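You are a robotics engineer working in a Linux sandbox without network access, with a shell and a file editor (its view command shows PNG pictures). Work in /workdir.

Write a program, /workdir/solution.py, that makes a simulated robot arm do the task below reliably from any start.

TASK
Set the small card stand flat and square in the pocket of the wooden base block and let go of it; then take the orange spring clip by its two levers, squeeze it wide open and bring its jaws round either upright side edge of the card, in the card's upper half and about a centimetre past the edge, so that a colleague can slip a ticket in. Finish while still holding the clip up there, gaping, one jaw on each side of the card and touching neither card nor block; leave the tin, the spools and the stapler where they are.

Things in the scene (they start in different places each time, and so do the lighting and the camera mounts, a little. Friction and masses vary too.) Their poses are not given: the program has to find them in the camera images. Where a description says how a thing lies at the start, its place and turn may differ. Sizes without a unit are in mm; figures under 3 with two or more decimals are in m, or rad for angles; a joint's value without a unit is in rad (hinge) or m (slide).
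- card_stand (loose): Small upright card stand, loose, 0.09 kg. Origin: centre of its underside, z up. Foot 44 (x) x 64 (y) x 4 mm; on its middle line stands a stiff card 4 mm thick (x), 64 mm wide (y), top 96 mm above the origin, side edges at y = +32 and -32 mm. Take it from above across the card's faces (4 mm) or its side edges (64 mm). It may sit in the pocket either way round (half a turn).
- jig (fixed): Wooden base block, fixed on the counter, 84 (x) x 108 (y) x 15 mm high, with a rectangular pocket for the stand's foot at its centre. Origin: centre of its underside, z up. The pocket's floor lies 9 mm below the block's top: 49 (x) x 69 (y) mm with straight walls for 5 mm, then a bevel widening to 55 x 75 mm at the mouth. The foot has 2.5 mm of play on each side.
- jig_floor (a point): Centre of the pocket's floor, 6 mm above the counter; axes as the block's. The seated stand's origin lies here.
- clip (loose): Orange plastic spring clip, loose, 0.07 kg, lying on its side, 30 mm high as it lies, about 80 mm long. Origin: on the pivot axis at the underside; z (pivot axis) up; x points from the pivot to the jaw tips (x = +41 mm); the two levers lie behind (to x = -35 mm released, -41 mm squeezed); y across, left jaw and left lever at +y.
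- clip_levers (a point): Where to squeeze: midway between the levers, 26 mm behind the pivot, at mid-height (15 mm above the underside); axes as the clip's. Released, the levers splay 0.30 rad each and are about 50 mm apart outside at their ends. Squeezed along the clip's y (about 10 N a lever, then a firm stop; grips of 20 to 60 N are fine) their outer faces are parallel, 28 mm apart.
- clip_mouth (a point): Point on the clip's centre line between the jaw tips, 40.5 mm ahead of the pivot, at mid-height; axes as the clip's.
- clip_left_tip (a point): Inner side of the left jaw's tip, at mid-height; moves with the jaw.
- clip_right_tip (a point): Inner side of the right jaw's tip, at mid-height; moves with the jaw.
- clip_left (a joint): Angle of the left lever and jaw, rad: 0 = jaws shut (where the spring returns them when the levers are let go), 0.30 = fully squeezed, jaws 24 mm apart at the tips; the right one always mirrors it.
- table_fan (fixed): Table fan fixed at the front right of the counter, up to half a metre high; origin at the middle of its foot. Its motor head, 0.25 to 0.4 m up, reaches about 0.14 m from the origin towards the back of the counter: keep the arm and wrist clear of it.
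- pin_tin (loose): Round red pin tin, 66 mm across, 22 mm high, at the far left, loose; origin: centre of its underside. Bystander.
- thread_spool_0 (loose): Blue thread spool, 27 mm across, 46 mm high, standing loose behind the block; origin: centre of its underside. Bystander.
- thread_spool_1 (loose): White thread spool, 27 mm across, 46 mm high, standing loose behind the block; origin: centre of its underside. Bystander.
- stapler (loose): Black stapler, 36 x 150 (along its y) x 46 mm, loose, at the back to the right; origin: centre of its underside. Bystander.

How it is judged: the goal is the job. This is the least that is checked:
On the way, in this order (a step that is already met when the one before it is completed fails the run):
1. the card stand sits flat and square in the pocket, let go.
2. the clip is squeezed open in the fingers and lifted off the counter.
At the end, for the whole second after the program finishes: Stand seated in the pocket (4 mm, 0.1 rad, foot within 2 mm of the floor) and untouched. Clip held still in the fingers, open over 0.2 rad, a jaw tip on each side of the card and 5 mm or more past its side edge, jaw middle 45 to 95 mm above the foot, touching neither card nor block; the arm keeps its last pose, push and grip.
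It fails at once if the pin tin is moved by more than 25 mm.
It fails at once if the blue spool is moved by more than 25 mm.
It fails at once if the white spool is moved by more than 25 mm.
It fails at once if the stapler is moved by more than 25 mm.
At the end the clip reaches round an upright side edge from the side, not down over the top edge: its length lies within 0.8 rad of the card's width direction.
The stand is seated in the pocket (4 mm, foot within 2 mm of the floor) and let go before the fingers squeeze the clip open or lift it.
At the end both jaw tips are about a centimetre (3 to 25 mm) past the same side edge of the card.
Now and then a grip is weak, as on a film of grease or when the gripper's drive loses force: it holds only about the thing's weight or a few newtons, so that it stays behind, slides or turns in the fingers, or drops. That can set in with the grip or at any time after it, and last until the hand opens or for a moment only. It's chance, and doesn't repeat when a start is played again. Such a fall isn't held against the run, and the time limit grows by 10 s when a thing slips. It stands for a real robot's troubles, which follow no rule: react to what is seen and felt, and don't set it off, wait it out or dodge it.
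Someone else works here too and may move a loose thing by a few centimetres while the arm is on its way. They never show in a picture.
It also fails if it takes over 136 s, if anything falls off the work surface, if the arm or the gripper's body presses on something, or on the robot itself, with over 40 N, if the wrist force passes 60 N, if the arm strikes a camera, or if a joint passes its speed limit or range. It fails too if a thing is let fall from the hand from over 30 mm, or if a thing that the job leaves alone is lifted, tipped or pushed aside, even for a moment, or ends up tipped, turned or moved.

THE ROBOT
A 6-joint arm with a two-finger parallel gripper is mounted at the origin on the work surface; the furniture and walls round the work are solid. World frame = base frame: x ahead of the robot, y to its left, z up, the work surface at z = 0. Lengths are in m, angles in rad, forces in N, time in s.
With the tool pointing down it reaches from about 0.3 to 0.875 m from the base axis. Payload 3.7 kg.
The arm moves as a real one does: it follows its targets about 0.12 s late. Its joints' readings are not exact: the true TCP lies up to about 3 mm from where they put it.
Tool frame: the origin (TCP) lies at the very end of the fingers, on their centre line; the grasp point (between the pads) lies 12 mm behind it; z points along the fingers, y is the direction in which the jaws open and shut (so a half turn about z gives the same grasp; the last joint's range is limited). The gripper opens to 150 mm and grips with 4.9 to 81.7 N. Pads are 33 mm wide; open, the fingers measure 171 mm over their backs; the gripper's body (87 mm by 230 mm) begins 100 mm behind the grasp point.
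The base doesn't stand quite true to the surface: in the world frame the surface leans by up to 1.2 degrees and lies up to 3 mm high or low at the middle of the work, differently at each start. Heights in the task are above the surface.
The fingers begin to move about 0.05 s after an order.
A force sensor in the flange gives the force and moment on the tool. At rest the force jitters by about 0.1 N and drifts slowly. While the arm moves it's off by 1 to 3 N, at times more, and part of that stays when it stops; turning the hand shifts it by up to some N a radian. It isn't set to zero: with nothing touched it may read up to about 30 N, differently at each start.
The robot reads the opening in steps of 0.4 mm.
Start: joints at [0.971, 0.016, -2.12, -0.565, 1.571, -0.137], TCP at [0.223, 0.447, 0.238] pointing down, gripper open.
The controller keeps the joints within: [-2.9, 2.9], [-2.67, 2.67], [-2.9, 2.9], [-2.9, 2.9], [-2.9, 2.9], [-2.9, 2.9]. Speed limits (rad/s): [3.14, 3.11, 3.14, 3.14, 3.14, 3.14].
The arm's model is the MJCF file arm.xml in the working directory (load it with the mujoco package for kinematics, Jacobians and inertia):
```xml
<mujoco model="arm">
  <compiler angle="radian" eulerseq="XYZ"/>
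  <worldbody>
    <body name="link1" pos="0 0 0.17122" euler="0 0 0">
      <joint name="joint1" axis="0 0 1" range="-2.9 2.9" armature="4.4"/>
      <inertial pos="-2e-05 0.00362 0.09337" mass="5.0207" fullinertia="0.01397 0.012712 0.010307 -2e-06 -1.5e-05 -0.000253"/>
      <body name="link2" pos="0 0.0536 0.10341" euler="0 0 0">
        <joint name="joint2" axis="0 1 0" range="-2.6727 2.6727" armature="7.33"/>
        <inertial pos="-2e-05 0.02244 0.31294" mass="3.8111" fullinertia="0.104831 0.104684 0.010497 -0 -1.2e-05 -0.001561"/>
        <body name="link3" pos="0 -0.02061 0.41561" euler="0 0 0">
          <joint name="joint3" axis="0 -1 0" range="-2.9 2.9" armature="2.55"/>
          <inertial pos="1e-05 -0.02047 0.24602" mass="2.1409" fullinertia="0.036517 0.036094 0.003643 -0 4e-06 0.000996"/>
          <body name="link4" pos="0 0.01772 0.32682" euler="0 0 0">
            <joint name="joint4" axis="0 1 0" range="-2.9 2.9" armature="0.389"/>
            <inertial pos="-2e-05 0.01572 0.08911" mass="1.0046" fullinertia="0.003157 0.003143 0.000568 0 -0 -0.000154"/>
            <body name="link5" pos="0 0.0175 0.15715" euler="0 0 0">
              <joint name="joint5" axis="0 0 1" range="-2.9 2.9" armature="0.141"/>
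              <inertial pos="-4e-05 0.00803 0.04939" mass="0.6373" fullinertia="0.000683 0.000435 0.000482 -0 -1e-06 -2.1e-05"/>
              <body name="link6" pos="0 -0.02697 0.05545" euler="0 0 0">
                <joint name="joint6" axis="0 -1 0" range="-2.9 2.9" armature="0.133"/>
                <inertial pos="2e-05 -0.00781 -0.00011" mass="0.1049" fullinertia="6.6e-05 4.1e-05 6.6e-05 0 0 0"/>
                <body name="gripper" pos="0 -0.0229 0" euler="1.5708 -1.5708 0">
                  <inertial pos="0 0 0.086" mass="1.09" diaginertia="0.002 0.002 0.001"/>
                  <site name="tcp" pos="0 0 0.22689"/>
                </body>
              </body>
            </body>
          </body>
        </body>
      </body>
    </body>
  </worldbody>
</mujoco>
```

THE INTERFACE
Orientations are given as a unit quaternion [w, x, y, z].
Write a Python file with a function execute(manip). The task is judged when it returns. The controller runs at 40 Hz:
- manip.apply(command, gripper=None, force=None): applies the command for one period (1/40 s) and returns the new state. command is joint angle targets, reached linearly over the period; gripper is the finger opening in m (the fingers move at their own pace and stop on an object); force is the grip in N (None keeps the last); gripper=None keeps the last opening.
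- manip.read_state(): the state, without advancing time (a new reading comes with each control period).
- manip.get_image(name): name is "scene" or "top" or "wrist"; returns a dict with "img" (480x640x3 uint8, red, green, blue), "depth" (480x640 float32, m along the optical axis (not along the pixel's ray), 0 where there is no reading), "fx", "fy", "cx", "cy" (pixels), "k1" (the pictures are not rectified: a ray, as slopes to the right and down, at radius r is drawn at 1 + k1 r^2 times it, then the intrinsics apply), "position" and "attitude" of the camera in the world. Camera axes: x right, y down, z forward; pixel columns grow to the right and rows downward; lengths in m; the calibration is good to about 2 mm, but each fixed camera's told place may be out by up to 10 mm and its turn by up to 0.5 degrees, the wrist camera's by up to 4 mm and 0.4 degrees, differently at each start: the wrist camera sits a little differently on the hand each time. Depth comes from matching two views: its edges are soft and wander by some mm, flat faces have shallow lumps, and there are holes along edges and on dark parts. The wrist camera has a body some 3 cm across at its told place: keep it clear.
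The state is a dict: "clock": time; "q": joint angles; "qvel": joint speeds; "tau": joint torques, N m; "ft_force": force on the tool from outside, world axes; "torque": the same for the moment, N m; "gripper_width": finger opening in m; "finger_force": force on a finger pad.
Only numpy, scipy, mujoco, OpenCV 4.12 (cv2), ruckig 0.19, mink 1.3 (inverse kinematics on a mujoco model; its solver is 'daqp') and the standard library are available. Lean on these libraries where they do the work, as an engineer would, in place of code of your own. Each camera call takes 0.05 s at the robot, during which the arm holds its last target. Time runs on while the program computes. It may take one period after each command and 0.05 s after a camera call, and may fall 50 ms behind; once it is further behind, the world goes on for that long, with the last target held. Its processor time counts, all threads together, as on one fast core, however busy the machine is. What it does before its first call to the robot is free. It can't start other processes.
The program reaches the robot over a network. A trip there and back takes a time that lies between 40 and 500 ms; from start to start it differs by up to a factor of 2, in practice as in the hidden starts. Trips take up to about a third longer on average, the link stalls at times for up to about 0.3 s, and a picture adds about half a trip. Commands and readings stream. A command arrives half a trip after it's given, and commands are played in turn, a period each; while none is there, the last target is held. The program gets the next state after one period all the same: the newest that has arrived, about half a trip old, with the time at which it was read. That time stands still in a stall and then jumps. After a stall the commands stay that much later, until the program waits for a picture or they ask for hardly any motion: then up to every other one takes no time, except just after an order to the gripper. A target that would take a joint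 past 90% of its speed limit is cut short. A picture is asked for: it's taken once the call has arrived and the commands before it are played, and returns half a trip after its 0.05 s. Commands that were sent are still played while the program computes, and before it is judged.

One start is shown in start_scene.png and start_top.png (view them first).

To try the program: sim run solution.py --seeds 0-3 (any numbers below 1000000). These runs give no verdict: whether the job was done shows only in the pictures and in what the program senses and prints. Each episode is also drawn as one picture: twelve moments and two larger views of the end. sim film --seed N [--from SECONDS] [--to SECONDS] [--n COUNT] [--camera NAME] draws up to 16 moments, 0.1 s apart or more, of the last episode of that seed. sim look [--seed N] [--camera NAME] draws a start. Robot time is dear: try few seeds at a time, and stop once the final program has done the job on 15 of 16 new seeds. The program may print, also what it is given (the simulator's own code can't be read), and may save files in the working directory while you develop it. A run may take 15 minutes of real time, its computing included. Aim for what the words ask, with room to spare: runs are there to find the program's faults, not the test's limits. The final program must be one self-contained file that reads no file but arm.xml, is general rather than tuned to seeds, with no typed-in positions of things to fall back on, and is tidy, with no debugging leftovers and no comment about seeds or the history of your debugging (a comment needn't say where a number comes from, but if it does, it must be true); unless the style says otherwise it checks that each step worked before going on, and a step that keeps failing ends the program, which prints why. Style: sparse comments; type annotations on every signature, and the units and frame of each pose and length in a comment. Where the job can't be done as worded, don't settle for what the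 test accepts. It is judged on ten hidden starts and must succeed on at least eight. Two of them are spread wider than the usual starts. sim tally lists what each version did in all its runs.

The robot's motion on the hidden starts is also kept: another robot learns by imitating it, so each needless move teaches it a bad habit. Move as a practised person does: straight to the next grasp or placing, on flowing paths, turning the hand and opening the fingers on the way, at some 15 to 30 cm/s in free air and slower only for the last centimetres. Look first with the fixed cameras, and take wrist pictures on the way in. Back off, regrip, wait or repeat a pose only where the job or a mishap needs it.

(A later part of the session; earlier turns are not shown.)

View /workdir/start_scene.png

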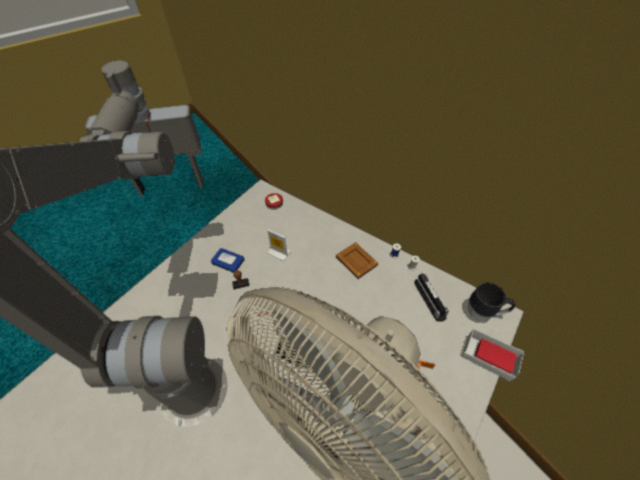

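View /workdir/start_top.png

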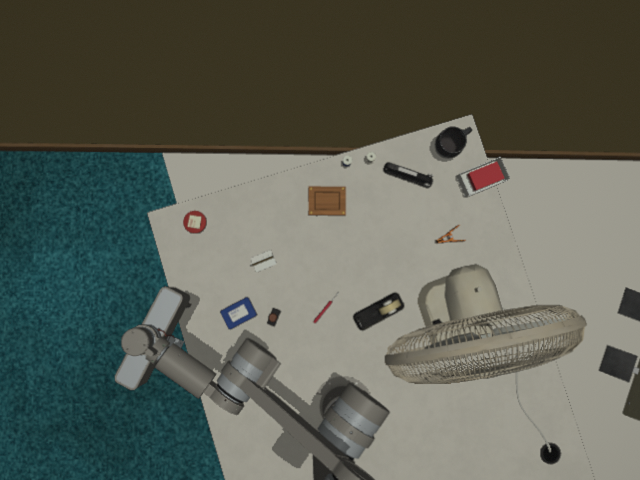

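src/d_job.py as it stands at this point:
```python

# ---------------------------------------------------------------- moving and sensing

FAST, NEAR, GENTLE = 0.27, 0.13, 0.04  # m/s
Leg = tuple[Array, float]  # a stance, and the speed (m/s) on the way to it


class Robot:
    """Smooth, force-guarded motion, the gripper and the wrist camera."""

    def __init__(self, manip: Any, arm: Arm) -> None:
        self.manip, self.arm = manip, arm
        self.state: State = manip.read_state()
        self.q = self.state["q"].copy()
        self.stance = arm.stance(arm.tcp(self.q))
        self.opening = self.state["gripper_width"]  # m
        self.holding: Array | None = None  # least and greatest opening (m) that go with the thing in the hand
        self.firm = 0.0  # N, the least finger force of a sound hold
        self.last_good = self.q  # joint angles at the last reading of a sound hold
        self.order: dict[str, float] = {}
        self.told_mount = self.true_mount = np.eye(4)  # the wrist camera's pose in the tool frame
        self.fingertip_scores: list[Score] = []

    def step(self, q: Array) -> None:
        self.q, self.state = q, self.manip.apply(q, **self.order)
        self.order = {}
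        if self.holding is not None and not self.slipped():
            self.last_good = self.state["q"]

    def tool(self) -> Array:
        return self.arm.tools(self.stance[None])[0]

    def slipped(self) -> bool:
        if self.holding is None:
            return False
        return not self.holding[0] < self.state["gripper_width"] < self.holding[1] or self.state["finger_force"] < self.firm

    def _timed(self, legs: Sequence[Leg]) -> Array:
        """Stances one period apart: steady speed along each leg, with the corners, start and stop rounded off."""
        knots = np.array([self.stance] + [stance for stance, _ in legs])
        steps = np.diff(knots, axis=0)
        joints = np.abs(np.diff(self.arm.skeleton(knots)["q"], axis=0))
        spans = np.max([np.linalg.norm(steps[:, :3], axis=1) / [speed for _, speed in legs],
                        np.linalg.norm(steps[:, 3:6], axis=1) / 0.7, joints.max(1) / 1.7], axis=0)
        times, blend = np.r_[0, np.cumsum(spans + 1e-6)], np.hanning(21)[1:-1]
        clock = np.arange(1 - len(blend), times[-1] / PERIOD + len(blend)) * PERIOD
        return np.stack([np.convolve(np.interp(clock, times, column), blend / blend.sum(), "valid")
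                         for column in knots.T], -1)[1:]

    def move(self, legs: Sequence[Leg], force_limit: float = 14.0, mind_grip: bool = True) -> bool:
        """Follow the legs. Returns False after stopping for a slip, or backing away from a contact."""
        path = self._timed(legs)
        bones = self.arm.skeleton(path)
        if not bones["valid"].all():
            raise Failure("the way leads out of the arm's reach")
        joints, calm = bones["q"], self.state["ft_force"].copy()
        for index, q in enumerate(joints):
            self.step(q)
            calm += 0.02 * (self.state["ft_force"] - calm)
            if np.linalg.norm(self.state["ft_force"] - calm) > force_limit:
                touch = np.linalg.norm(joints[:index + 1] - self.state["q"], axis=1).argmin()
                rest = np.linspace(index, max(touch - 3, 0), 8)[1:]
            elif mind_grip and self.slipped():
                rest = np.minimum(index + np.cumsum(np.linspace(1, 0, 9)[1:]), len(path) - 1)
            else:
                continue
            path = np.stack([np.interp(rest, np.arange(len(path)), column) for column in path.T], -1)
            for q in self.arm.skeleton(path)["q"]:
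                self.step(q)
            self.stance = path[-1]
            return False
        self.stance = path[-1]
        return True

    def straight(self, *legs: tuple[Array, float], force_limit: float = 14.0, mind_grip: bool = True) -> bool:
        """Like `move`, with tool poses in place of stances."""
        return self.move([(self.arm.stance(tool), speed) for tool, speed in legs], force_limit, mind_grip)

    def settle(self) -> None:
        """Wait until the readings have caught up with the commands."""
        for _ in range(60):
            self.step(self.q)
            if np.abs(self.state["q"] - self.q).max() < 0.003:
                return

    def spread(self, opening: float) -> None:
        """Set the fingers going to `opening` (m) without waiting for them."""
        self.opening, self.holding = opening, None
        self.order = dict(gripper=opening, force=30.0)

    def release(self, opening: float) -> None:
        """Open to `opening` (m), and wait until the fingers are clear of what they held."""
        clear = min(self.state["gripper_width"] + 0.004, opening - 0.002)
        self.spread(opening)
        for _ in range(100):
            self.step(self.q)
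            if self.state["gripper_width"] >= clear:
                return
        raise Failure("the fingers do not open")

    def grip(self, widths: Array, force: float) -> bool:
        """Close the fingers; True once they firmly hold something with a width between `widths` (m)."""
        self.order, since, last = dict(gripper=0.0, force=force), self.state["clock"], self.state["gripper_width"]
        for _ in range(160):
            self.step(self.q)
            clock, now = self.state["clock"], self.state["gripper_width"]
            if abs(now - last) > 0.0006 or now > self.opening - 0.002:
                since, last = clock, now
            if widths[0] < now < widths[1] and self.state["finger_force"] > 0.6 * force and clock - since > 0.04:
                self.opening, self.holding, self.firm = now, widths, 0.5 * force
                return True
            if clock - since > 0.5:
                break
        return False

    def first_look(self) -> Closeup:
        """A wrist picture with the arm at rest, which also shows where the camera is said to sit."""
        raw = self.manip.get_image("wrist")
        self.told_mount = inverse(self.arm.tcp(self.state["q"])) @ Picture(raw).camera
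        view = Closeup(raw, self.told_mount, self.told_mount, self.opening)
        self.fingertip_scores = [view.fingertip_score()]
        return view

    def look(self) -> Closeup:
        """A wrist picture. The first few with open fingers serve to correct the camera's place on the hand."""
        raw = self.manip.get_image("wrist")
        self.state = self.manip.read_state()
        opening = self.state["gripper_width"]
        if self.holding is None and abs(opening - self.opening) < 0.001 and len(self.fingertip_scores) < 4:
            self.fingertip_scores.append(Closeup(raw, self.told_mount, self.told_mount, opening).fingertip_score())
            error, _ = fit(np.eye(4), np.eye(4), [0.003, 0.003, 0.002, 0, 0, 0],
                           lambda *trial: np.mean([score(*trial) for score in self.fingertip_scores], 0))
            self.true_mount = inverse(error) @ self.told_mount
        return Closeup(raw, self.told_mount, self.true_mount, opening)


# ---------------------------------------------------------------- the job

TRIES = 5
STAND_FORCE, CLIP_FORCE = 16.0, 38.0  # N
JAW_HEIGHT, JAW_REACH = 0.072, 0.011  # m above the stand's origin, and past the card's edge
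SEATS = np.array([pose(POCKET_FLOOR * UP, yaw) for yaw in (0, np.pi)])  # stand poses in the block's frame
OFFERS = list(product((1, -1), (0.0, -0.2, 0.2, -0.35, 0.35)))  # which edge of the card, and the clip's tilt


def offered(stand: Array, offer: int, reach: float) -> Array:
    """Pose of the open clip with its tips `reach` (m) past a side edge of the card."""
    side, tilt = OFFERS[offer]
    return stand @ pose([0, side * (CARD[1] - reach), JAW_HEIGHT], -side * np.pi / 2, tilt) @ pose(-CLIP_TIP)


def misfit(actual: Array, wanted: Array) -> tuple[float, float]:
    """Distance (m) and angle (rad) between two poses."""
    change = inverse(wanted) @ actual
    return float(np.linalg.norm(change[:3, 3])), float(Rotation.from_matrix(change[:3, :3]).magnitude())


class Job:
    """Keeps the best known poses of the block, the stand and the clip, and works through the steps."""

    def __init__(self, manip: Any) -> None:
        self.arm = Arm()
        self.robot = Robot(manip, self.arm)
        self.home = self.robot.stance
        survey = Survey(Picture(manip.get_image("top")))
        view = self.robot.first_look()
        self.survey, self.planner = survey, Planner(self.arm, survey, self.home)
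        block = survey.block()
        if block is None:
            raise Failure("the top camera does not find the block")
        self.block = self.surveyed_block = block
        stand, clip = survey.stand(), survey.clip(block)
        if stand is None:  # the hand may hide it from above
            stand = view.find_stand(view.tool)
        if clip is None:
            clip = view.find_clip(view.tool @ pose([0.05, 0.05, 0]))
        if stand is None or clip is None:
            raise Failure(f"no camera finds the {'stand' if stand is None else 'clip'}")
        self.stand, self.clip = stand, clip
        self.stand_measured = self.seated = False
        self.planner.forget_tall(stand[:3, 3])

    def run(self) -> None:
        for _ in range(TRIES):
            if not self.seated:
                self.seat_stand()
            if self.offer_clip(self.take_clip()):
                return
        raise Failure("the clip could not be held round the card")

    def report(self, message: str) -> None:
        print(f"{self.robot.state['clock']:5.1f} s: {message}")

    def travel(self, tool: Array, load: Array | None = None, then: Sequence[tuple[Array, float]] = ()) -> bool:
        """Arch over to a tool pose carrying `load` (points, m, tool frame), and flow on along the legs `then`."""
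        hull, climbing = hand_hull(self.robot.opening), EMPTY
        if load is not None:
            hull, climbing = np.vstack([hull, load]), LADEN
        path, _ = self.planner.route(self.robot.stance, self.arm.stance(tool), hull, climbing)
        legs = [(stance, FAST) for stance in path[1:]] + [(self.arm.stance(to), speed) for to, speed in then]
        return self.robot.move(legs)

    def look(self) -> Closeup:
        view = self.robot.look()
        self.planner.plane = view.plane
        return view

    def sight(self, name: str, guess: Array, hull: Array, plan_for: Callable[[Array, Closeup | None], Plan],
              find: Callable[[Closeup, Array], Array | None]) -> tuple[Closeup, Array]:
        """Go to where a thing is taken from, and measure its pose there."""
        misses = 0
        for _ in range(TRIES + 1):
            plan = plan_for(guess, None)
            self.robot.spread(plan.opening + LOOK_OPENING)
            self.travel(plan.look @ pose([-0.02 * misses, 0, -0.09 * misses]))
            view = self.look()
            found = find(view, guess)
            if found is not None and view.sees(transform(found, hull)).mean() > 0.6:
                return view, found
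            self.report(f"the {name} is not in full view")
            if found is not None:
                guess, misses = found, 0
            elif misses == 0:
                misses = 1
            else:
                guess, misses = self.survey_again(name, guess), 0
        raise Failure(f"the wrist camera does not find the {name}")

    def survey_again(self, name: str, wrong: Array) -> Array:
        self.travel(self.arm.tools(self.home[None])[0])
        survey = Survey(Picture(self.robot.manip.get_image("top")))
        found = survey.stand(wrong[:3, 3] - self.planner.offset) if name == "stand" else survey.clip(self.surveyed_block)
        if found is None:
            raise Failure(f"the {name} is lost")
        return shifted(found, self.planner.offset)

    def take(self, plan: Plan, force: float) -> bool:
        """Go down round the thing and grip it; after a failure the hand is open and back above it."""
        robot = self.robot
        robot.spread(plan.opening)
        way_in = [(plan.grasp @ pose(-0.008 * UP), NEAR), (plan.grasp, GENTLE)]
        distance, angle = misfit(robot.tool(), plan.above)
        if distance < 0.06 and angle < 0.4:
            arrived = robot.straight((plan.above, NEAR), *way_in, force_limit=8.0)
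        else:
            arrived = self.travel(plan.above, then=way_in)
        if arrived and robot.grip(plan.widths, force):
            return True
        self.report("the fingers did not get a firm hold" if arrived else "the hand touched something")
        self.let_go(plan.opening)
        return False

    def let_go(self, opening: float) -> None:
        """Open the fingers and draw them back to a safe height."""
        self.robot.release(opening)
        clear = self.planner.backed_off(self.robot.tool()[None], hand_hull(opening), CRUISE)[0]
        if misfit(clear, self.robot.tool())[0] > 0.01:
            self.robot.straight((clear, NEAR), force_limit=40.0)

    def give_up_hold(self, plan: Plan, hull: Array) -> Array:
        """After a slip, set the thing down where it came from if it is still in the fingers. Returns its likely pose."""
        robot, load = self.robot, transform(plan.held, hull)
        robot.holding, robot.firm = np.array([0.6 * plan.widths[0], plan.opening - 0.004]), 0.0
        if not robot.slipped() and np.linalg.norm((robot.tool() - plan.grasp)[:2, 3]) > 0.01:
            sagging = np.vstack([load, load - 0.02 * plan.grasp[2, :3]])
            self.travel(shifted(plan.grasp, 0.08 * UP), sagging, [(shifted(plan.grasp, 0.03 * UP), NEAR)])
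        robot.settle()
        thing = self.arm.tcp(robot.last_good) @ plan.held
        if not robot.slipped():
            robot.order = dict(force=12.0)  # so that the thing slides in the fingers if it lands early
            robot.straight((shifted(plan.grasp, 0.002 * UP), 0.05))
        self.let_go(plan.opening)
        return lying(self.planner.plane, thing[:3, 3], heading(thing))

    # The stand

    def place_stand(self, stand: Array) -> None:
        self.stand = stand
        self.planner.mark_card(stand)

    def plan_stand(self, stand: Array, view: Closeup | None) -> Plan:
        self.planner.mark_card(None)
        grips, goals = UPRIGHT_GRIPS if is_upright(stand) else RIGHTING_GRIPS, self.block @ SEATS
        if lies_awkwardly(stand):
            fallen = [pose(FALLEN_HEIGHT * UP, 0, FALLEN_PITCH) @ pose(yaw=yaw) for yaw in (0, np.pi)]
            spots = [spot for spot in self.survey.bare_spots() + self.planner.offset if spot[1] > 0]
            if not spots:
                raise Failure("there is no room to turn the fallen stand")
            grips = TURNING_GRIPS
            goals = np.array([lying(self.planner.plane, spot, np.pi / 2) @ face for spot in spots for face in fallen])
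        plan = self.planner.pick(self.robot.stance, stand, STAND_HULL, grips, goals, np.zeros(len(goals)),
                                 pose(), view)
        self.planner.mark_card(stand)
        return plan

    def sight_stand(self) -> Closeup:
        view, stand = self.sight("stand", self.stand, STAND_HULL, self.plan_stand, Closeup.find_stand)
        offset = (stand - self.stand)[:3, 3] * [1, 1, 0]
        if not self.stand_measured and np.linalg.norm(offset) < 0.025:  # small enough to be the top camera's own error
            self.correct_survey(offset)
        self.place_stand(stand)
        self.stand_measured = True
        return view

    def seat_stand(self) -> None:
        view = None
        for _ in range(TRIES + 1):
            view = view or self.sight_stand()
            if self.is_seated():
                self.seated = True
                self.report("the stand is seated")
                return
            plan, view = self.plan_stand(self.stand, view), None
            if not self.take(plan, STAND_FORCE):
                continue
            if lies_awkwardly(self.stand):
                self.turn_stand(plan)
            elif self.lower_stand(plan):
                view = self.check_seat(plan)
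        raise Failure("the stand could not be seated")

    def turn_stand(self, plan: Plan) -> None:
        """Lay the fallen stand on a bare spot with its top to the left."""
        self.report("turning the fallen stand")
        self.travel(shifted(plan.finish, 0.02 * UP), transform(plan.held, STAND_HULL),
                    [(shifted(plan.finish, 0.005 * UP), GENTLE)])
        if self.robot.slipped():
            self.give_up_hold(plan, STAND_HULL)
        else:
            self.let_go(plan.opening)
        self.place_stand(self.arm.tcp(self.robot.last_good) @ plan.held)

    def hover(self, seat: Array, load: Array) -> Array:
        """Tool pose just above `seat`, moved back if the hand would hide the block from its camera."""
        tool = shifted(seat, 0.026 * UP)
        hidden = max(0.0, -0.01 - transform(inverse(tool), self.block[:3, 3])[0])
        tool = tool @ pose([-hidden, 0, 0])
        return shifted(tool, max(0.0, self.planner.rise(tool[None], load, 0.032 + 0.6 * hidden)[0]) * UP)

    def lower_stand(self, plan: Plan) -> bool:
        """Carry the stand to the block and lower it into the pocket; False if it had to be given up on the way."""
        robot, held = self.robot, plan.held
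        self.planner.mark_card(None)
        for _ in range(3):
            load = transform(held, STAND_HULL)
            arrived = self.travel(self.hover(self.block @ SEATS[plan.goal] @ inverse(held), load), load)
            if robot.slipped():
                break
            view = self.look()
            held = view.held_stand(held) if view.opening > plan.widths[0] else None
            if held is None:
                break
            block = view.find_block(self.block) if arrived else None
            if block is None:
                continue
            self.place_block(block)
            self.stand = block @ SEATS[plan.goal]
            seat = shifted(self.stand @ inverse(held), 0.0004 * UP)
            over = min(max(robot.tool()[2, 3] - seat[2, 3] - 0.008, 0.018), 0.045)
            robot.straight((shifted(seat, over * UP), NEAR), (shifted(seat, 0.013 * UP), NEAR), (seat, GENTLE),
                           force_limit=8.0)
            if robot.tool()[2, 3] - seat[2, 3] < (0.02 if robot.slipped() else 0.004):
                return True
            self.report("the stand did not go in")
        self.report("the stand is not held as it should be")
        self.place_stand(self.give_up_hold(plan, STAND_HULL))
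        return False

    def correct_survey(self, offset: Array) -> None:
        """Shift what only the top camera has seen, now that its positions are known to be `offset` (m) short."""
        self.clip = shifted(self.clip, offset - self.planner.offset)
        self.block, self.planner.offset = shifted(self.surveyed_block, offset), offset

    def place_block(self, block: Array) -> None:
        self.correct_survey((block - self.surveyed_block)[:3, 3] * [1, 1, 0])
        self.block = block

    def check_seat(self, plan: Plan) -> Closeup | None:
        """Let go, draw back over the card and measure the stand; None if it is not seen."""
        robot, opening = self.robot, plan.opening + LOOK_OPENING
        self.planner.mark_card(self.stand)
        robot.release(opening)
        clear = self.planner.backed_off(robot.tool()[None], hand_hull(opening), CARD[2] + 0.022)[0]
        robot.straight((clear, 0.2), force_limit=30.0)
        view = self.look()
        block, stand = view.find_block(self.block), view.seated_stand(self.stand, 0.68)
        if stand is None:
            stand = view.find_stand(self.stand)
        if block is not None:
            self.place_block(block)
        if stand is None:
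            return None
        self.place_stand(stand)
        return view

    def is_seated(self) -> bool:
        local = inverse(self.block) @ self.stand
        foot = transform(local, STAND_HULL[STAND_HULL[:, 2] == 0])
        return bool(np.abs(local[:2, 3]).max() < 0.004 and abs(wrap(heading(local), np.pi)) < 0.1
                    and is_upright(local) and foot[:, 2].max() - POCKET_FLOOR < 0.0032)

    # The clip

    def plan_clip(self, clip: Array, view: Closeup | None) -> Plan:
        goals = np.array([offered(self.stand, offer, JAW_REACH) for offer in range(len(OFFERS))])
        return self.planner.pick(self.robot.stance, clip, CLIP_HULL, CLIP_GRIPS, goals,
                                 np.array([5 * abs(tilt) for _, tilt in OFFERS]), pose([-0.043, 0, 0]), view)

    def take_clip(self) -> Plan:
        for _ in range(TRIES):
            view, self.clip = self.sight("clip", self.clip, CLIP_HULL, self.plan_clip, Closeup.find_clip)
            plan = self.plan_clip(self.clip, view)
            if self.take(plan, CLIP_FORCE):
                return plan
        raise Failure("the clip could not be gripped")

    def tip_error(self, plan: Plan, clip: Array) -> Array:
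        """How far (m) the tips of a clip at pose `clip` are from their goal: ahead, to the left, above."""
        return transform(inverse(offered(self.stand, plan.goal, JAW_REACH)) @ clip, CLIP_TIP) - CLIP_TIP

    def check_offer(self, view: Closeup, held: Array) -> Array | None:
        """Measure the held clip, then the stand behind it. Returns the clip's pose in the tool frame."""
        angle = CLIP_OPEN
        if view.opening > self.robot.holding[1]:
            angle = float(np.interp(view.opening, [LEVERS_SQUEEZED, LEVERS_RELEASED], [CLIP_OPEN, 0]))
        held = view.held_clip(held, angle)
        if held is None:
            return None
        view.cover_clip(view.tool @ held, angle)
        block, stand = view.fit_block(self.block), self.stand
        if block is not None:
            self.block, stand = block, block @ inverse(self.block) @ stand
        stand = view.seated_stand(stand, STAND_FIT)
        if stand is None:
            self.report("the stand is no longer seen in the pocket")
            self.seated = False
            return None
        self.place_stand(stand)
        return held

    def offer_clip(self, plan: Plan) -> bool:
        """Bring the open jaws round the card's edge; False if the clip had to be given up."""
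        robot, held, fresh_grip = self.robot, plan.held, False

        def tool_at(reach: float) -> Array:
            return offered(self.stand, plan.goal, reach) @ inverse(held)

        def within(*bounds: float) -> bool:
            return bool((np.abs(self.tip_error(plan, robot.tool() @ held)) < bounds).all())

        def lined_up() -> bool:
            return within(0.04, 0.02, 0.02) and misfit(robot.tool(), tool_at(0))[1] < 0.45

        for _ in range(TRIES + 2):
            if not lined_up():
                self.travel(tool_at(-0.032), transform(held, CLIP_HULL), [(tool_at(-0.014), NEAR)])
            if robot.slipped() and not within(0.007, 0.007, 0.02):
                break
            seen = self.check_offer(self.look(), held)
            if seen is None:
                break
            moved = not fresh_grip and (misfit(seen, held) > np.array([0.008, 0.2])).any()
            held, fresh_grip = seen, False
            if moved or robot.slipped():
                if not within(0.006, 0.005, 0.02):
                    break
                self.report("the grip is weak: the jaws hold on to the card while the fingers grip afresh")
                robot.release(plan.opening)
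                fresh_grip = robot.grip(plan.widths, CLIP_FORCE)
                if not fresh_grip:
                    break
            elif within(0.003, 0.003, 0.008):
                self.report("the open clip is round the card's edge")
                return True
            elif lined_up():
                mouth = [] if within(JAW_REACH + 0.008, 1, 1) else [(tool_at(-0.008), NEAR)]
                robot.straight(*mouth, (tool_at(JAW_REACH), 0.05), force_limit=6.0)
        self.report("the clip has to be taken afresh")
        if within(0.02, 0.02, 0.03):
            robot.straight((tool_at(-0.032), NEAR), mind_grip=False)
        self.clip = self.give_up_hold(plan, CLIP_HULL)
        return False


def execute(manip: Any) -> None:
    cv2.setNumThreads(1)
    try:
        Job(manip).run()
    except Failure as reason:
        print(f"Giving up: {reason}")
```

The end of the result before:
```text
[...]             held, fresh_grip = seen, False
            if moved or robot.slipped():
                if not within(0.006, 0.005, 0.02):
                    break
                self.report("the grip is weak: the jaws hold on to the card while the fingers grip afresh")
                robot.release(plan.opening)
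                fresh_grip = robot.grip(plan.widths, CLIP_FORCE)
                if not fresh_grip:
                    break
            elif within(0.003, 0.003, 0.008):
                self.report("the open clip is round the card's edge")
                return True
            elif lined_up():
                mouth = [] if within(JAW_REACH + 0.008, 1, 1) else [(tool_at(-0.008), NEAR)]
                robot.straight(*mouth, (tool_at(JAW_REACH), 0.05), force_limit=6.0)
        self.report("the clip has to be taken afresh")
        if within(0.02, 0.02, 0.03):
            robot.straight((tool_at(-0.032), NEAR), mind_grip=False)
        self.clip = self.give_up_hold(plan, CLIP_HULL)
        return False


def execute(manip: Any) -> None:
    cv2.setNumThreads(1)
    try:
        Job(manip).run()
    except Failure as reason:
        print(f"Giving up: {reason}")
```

```bash
cd /workdir && sed -n 125,275p src/b_see.py; cat src/z_dev.py src/z_fault.py show.py
```

```bash
cd /workdir && python show.py data/r_1799219342.812.pkl; sim tally | tail -40
```

```text
    `score(poses, current, slack)` rates a batch of poses; slack falls from 1 to 0 as the search narrows.
    """
    random = np.random.default_rng(0)
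    spread, local = np.asarray(spread, float), inverse(pivot) @ start

    def poses(steps: Array) -> Array:
        moves = np.tile(np.eye(4), (len(steps), 1, 1))
        moves[:, :3, 3] = steps[:, :3] * spread[:3]
        moves[:, :3, :3] = Rotation.from_rotvec(steps[:, 3:] * spread[3:]).as_matrix()
        return pivot @ moves @ local

    mean, covariance, best = np.zeros(6), np.eye(6), start
    for slack in np.linspace(1, 0, 10) ** 1.5:
        steps = random.multivariate_normal(mean, covariance, 400)
        rating = score(poses(steps), best, slack) - 0.001 * (steps**2 @ (spread > 0))
        elite = steps[np.argsort(rating)[-30:]]
        mean, covariance = elite.mean(0), 1.2 * np.cov(elite.T) + 0.1 * covariance
        best = poses(mean[None])[0]
    return best, float(score(best[None], best, 0.0)[0])


def fit_again(found: Array, quality: float, pivot: Array, spread: Sequence[float], score: Score) -> tuple[Array, float]:
    """A wider search from a poor fit; its result is taken if it is clearly better."""
    wide, _ = fit(found, pivot, spread, score)
    wide, better = fit(wide, pivot, np.array(spread) / 4, score)
    return (wide, better) if better > quality + 0.04 else (found, quality)


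def placed(poses: Array, points: Array) -> Array:
    """Points (m, a shape's frame) in the world, for each of a batch of poses."""
    return points @ poses[:, :3, :3].transpose(0, 2, 1) + poses[:, None, :3, 3]


def best_match(image: Array, cell: float, template: Callable[[Array, Array], Array], turns: Array,
               weight: Array | float = 1.0) -> tuple[tuple[int, int], float, float]:
    """Cell, turn and score of the best match in a map whose rows run along x and columns along y."""
    reach = np.arange(-round(0.075 / cell), round(0.075 / cell) + 1) * cell
    x, y = np.meshgrid(reach, reach, indexing="ij")
    scores = np.array([cv2.filter2D(image.astype(np.float32), -1,
                                    template(x * np.cos(t) + y * np.sin(t), y * np.cos(t) - x * np.sin(t)),
                                    borderType=cv2.BORDER_REPLICATE) for t in turns]) * weight
    turn, row, column = np.unravel_index(scores.argmax(), scores.shape)
    return (row, column), float(turns[turn]), float(scores.max())


def contrast(inside: Array, outside: Array, strictness: float = 1.0) -> Array:
    return inside / inside.sum() - strictness * outside / outside.sum()


def block_template(x: Array, y: Array) -> Array:
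    beyond = np.maximum(np.abs(x) - BLOCK[0], np.abs(y) - BLOCK[1])
    return contrast((beyond < 0) & (beyond > -0.012), (beyond > 0) & (beyond < 0.008))


def clip_template(x: Array, y: Array) -> Array:
    aside = np.abs(np.abs(y) - np.interp(x, [-0.035, 0.026, 0.041], [0.023, 0.005, 0.003]))
    return contrast((aside < 0.003) & (x > -0.035) & (x < 0.041),
                    (aside > 0.006) & (aside < 0.016) & (x > -0.045) & (x < 0.052))


def card_template(x: Array, y: Array) -> Array:
    aside = np.hypot(x, np.maximum(np.abs(y) - 0.028, 0))
    ends = (np.abs(x) < 0.008) & (np.abs(np.abs(y) - 0.055) < 0.008)
    return contrast(aside < 0.005, (aside > 0.014) & (aside < 0.022), 1.3) - 0.6 * ends / ends.sum()


FULL_TURN = np.arange(36) * np.pi / 18
HALF_TURN = FULL_TURN[:18] - np.pi / 2


def orangeness(rgb: Array) -> Array:
    """About 0 for grey or red, 0.1 for the wood, more for the clip; `rgb` is relative to the counter's colour."""
    red, green, blue = np.moveaxis(rgb, -1, 0)
    return np.minimum(red - green, 2 * (green - blue)) / (red + green + blue + 0.1)


# ---------------------------------------------------------------- the fixed camera

class Survey:
    """Rough poses (good to some 25 mm) and points of everything on the counter, from the top camera."""

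    CELL = 0.003

    def __init__(self, picture: Picture) -> None:
        cloud, eye = picture.cloud(), picture.camera[:3, 3]
        bias = np.median(cloud[np.abs(cloud[..., 2]) < 0.04, 2])
        self.cloud = eye + (cloud - eye) * eye[2] / (eye[2] - bias)
        self.eye = eye
        x, y = np.meshgrid(np.arange(0.2, 0.88, self.CELL), np.arange(-0.5, 0.62, self.CELL), indexing="ij")
        self.grid = np.stack([x, y, np.full_like(x, 0.02)], -1)
        pixels = picture.project(self.grid)
        self.height = sample(self.cloud[..., 2].astype(np.float32), pixels, np.nan)
        rgb = sample(picture.rgb, pixels).astype(np.float32)
        self.rgb = rgb / np.median(rgb[np.abs(self.height) < 0.02], 0)
        on_counter = cv2.blur((np.abs(self.height) < 0.07).astype(np.float32), (15, 15)) > 0.5
        self.warm = np.clip(8 * orangeness(self.rgb), 0, 1) * on_counter
        self.reach = np.hypot(x, y)

    def _find(self, image: Array, template: Callable[[Array, Array], Array], turns: Array, least: float,
              weight: Array | float = 1.0) -> Array | None:
        cell, turn, score = best_match(image, self.CELL, template, turns, weight * (np.abs(self.reach - 0.59) < 0.29))
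        return pose([*self.grid[cell][:2], 0], turn) if score > least else None

    def block(self) -> Array | None:
        return self._find(self.warm, block_template, HALF_TURN, 0.4)

    def clip(self, block: Array) -> Array | None:
        local = np.abs(transform(inverse(block), self.grid))
        return self._find(self.warm * (local[..., :2] > BLOCK[:2] + 0.004).any(-1), clip_template, FULL_TURN, 0.3)

    def stand(self, not_at: Array | None = None) -> Array | None:
        """The card shows as a short ridge, or as a line of holes in the depth, among pale things."""
        lumps = cv2.blur(np.clip(np.nan_to_num(self.height), -0.015, 0.015), (21, 21))
        tall = np.where(self.height > -0.04, np.clip((self.height - lumps - 0.008) / 0.022, 0, 1), 1)
        pale = cv2.blur((self.rgb[..., 1] > 0.5).astype(np.float32), (11, 11))
        red = cv2.blur((self.rgb[..., 0] > 2 * self.rgb[..., 1]).astype(np.float32), (21, 21))
        weight = (0.4 + 0.6 * pale) * np.clip(1 - 4 * red, 0, 1)
        if not_at is not None:  # m, world
            weight *= np.linalg.norm(self.grid[..., :2] - not_at[:2], axis=-1) > 0.05
        stand = self._find(tall, card_template, HALF_TURN, 0.25, weight)
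        parallax = 0.04 / self.eye[2]  # the ridge lies about 4 cm above the map
        return None if stand is None else shifted(stand, parallax * (self.eye - stand[:3, 3]) * [1, 1, 0])

    def bare_spots(self) -> Array:
        """Points (m, world) with at least 8 cm of empty counter all round."""
        height = cv2.GaussianBlur(np.nan_to_num(self.height), (0, 0), 1.5)
        bare = (np.abs(height) < 0.02) & (np.ptp(self.rgb, axis=-1) < 0.25) & (self.rgb[..., 1] > 0.35)
        spacious = (ndimage.distance_transform_edt(bare) * self.CELL > 0.08) & (np.abs(self.reach - 0.52) < 0.08)
        return self.grid[::8, ::8][spacious[::8, ::8]]

    def clutter(self) -> Array:
        """Points (m, world) on top of the low things."""
        height = cv2.GaussianBlur(np.nan_to_num(self.height), (0, 0), 1.5)
        raised = (height - cv2.blur(np.clip(height, -0.015, 0.015), (31, 31)) > 0.016) & (np.abs(height) < 0.12)
        points = np.dstack([self.grid[..., :2], height + 0.01])
        return points[::2, ::2][raised[::2, ::2]]


# ---------------------------------------------------------------- the wrist camera

STAND_FIT, CLIP_FIT = 0.45, 0.45  # least scores of a believable fit
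STAND_SURE = 0.56  # the same for a stand that could be anywhere


class Closeup(Picture):
    """A wrist picture, with the hand masked out and the counter's plane fitted."""

    def __init__(self, raw: dict[str, Any], told_mount: Array, true_mount: Array, opening: float) -> None:
        super().__init__(raw)  # both mounts are the camera's pose in the tool frame
        self.tool, self.opening = self.camera @ inverse(told_mount), opening
        self.camera = self.tool @ true_mount

import pickle,time,traceback
_execute=execute
def f3(T): return None if T is None else (np.round(T[:3,3]*1e3,1).tolist(),np.round(Rotation.from_matrix(T[:3,:3]).as_euler('ZYX'),3).tolist())
Q=[];FITS=[];REC=dict(pics=[],log=[],fits=[])
_fit=fit
def fit(*a):
    r=_fit(*a);Q.append(round(r[1],2));return r
def spy(cls,name,show):
    f=getattr(cls,name)
    def g(self,*a,**k):
        Q.clear();r=f(self,*a,**k);(name=='look' and not Q) or print('  ',name,show(self,a,r),Q or '')
        if cls is Closeup: REC['fits'].append((len(REC['pics'])-1,name,self.camera,self.tool,r))
        return r
    setattr(cls,name,g)
for n in('fit_block','find_clip','find_stand','seated_stand'): spy(Closeup,n,lambda s,a,r:(f3(r),'d',None if r is None else np.round((r-a[0])[:3,3]*1e3,1).tolist()))
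for n in('held_clip','held_stand'): spy(Closeup,n,lambda s,a,r:f3(None if r is None else inverse(a[0])@r))
spy(Robot,'look',lambda s,a,r:f3(s.told_mount@inverse(s.true_mount))[0] if Q else '')
spy(Planner,'pick',lambda s,a,r:(f3(inverse(a[1])@r.grasp@pose(roll=np.pi))[1],r.goal,r.opening,np.round(s.clearance(s.arm.stances(np.array([r.look,r.grasp,a[4][r.goal]@inverse(r.held)])))*1e3).tolist()))
spy(Robot,'grip',lambda s,a,r:(r,s.state['clock'],round(s.state['gripper_width'],4),round(s.state['finger_force'],1)))
spy(Job,'is_seated',lambda s,a,r:f3(inverse(s.block)@s.stand))
_move=Robot.move
def move(self,*a,**k):
    r=_move(self,*a,**k)
    if not r: print('   STOP',self.state['clock'],self.state['gripper_width'],self.state['finger_force'],self.state['ft_force'].round(1),self.stance.round(3))
    return r
Robot.move=move
class Tap:
    def __init__(s,m): s.m=m;s.name=f'data/r_{time.time():.3f}.pkl';print(s.name)
    def read_state(s): return s.m.read_state()
    def apply(s,q,**k):
        try: st=s.m.apply(q,**k)
        except BaseException: s.save();raise
        REC['log'].append((q,k,st));return st
    def get_image(s,n):
        r=s.m.get_image(n);REC['pics'].append((n,r,s.m.read_state()));return r
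    def save(s): pickle.dump(REC,open(s.name,'wb'))
def execute(manip):
    for v in REC.values(): v.clear()
    t=Tap(manip)
    try: _execute(t)
    except Exception: print(traceback.format_exc())
    t.save()

_apply=Tap.apply
def apply(s,q,**k):
    if k.get('force')==FAULT[0] and not hasattr(s,'n'): s.n=0
    if hasattr(s,'n'):
        s.n+=1
        if s.n==FAULT[1]: k=dict(FAULT[2]);print('   INJECT',k)
        if len(FAULT)>3 and s.n==FAULT[1]+FAULT[3]: k=dict(gripper=0.)
    return _apply(s,q,**k)
Tap.apply=apply
_gi=Tap.get_image
def gi(s,n):
    if FAULT[1]<0 and hasattr(s,'n'):
        s.g=getattr(s,'g',0)+1
        if s.g==-FAULT[1]: s.n=-1000;s.m.apply(REC['log'][-1][0],**FAULT[2]);print('   INJECT at picture');[s.m.apply(REC['log'][-1][0]) for _ in range(8)];s.n=1
    return _gi(s,n)
Tap.get_image=gi
import sys;exec(open('solution.py').read())
import pickle
rows=[]
for f in sys.argv[1:]:
    f,_,sel=f.partition(':')
    R=pickle.load(open(f,'rb'));ims=[]
    for i,(n,raw,st) in enumerate(R['pics']):
        if i<2 or n!='wrist':continue
        p=Picture(raw);im=np.ascontiguousarray((255*(p.rgb[...,::-1]/255)**.6).astype(np.uint8));im=cv2.resize(im,None,fx=1.25,fy=1.25)
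        for j,name,cam,tool,r in R['fits']:
            if j!=i or r is None or name=='fingertips':continue
            p.camera=cam;T=tool@r if name.startswith('held') else r;eye=transform(inverse(T),cam[:3,3])
            L=stand_lines(eye) if 'stand' in name else silhouette(box_walls(BLOCK),.015,eye) if 'block' in name else silhouette(clip_walls(.3*('held' in name)),.03,eye)
            for u in p.project(transform(T,trace(L,.003).points)): cv2.circle(im,tuple(((u+.5)*1.25).astype(int)),1,(0,255,0),-1)
        im=im[:470,160:560].copy();cv2.putText(im,f"{i} {st['clock']:.1f}",(5,20),0,.6,(0,0,255),2);ims.append(im)
    ims=ims[slice(*map(int,sel.split('-')))] if sel else ims[:6]
    while len(ims)%6: ims.append(ims[0]*0)
    rows+=[np.hstack(ims[k:k+6]) for k in range(0,len(ims),6)]
cv2.imwrite('pics/m.png',np.vstack(rows))
```

```text
versions 1-2: 15 runs
version 3, devrun.py: 4 runs, on seeds 0-3; peak wrist force 11 N, highest fall 0 mm, largest shift of a thing to be left alone 0 mm
version 4, devrun.py: 8 runs, on seeds 1,4-10; peak wrist force 12 N, highest fall 0 mm, largest shift of a thing to be left alone 0 mm
version 5, f1.py: 1 runs, on seeds 3; peak wrist force 6 N, highest fall 32 mm, largest shift of a thing to be left alone 0 mm
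version 6, f2.py: 1 runs, on seeds 6; peak wrist force 62 N, highest fall 37 mm, largest shift of a thing to be left alone 0 mm
version 7, f3.py: 1 runs, on seeds 10; peak wrist force 6 N, highest fall 36 mm, largest shift of a thing to be left alone 0 mm
version 8, f1.py: 2 runs, on seeds 3,12; peak wrist force 6 N, highest fall 0 mm, largest shift of a thing to be left alone 0 mm
version 9, f2.py: 2 runs, on seeds 13-14; peak wrist force 6 N, highest fall 0 mm, largest shift of a thing to be left alone 0 mm
version 10, f1.py: 1 runs, on seeds 15; peak wrist force 6 N, highest fall 0 mm, largest shift of a thing to be left alone 0 mm
version 11, f2.py: 2 runs, on seeds 16-17; peak wrist force 6 N, highest fall 45 mm, largest shift of a thing to be left alone 0 mm
version 12, f3.py: 2 runs, on seeds 18-19; peak wrist force 7 N, highest fall 30 mm, largest shift of a thing to be left alone 4 mm
version 13, f3.py: 2 runs, on seeds 18-19; peak wrist force 6 N, highest fall 29 mm, largest shift of a thing to be left alone 4 mm
version 14, f3.py: 2 runs, on seeds 18-19; peak wrist force 55 N, highest fall 29 mm, largest shift of a thing to be left alone 46 mm
The program as it stands hasn't run.
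```

View /workdir/pics/m.png

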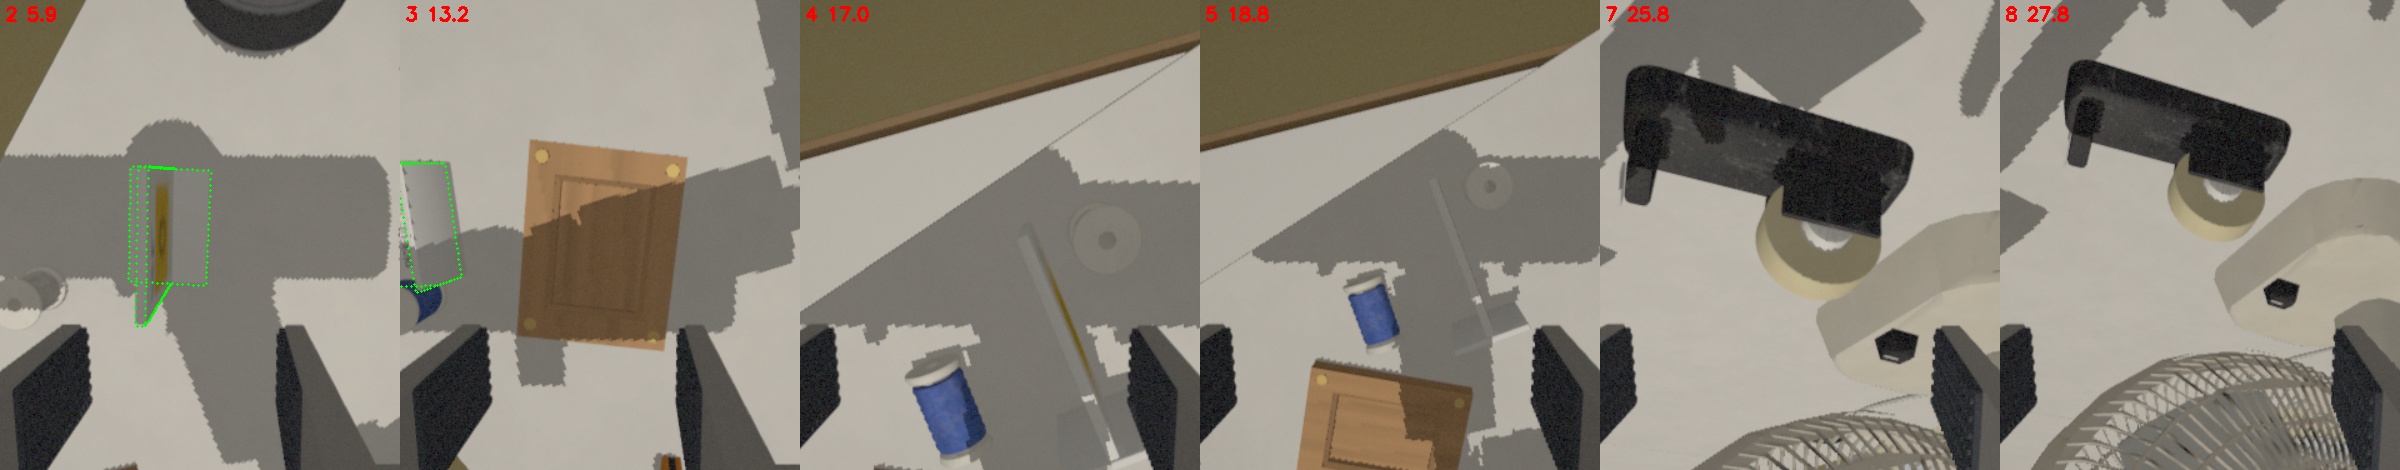

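```bash
cd /workdir && cat > e30.py <<'EOF'
from ed import sub
sub('d_job.py',
 ("        misses = 0\n        for _ in range(TRIES + 1):", '        raise Failure(f"the wrist camera does not find the {name}")'),
'''        misses = 0
        for _ in range(TRIES):
            plan, drawn_back = plan_for(guess, None), misses % 2
            self.robot.spread(plan.opening + LOOK_OPENING)
            self.travel(plan.look @ pose(drawn_back * np.array([-0.02, 0, -0.09])))
            view = self.look()
            found = find(view, guess)
            if found is not None:
                expected = np.linalg.norm((found - guess)[:2, 3]) < 0.09 and is_upright(found) == is_upright(guess)
                if expected and view.sees(transform(found, hull)).mean() > 0.6:
                    return view, found
                self.report(f"the {name} is not in full view")
                guess = found
                continue
            self.report(f"the {name} is not seen")
            misses += 1
            if misses == 2:
                guess = self.survey_again(name, guess)
            elif misses > 2:
                break
@@END''')
EOF
cat ed.py
```

```text
def sub(f,*pairs):
    s=open('src/'+f).read()
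    for a,b in zip(pairs[::2],pairs[1::2]):
        if isinstance(a,tuple):
            i=s.index(a[0]);j=s.index(a[1],i);s=s[:i]+b+s[j:]
        else:
            assert a in s,a
            s=s.replace(a,b)
    open('src/'+f,'w').write(s)
```

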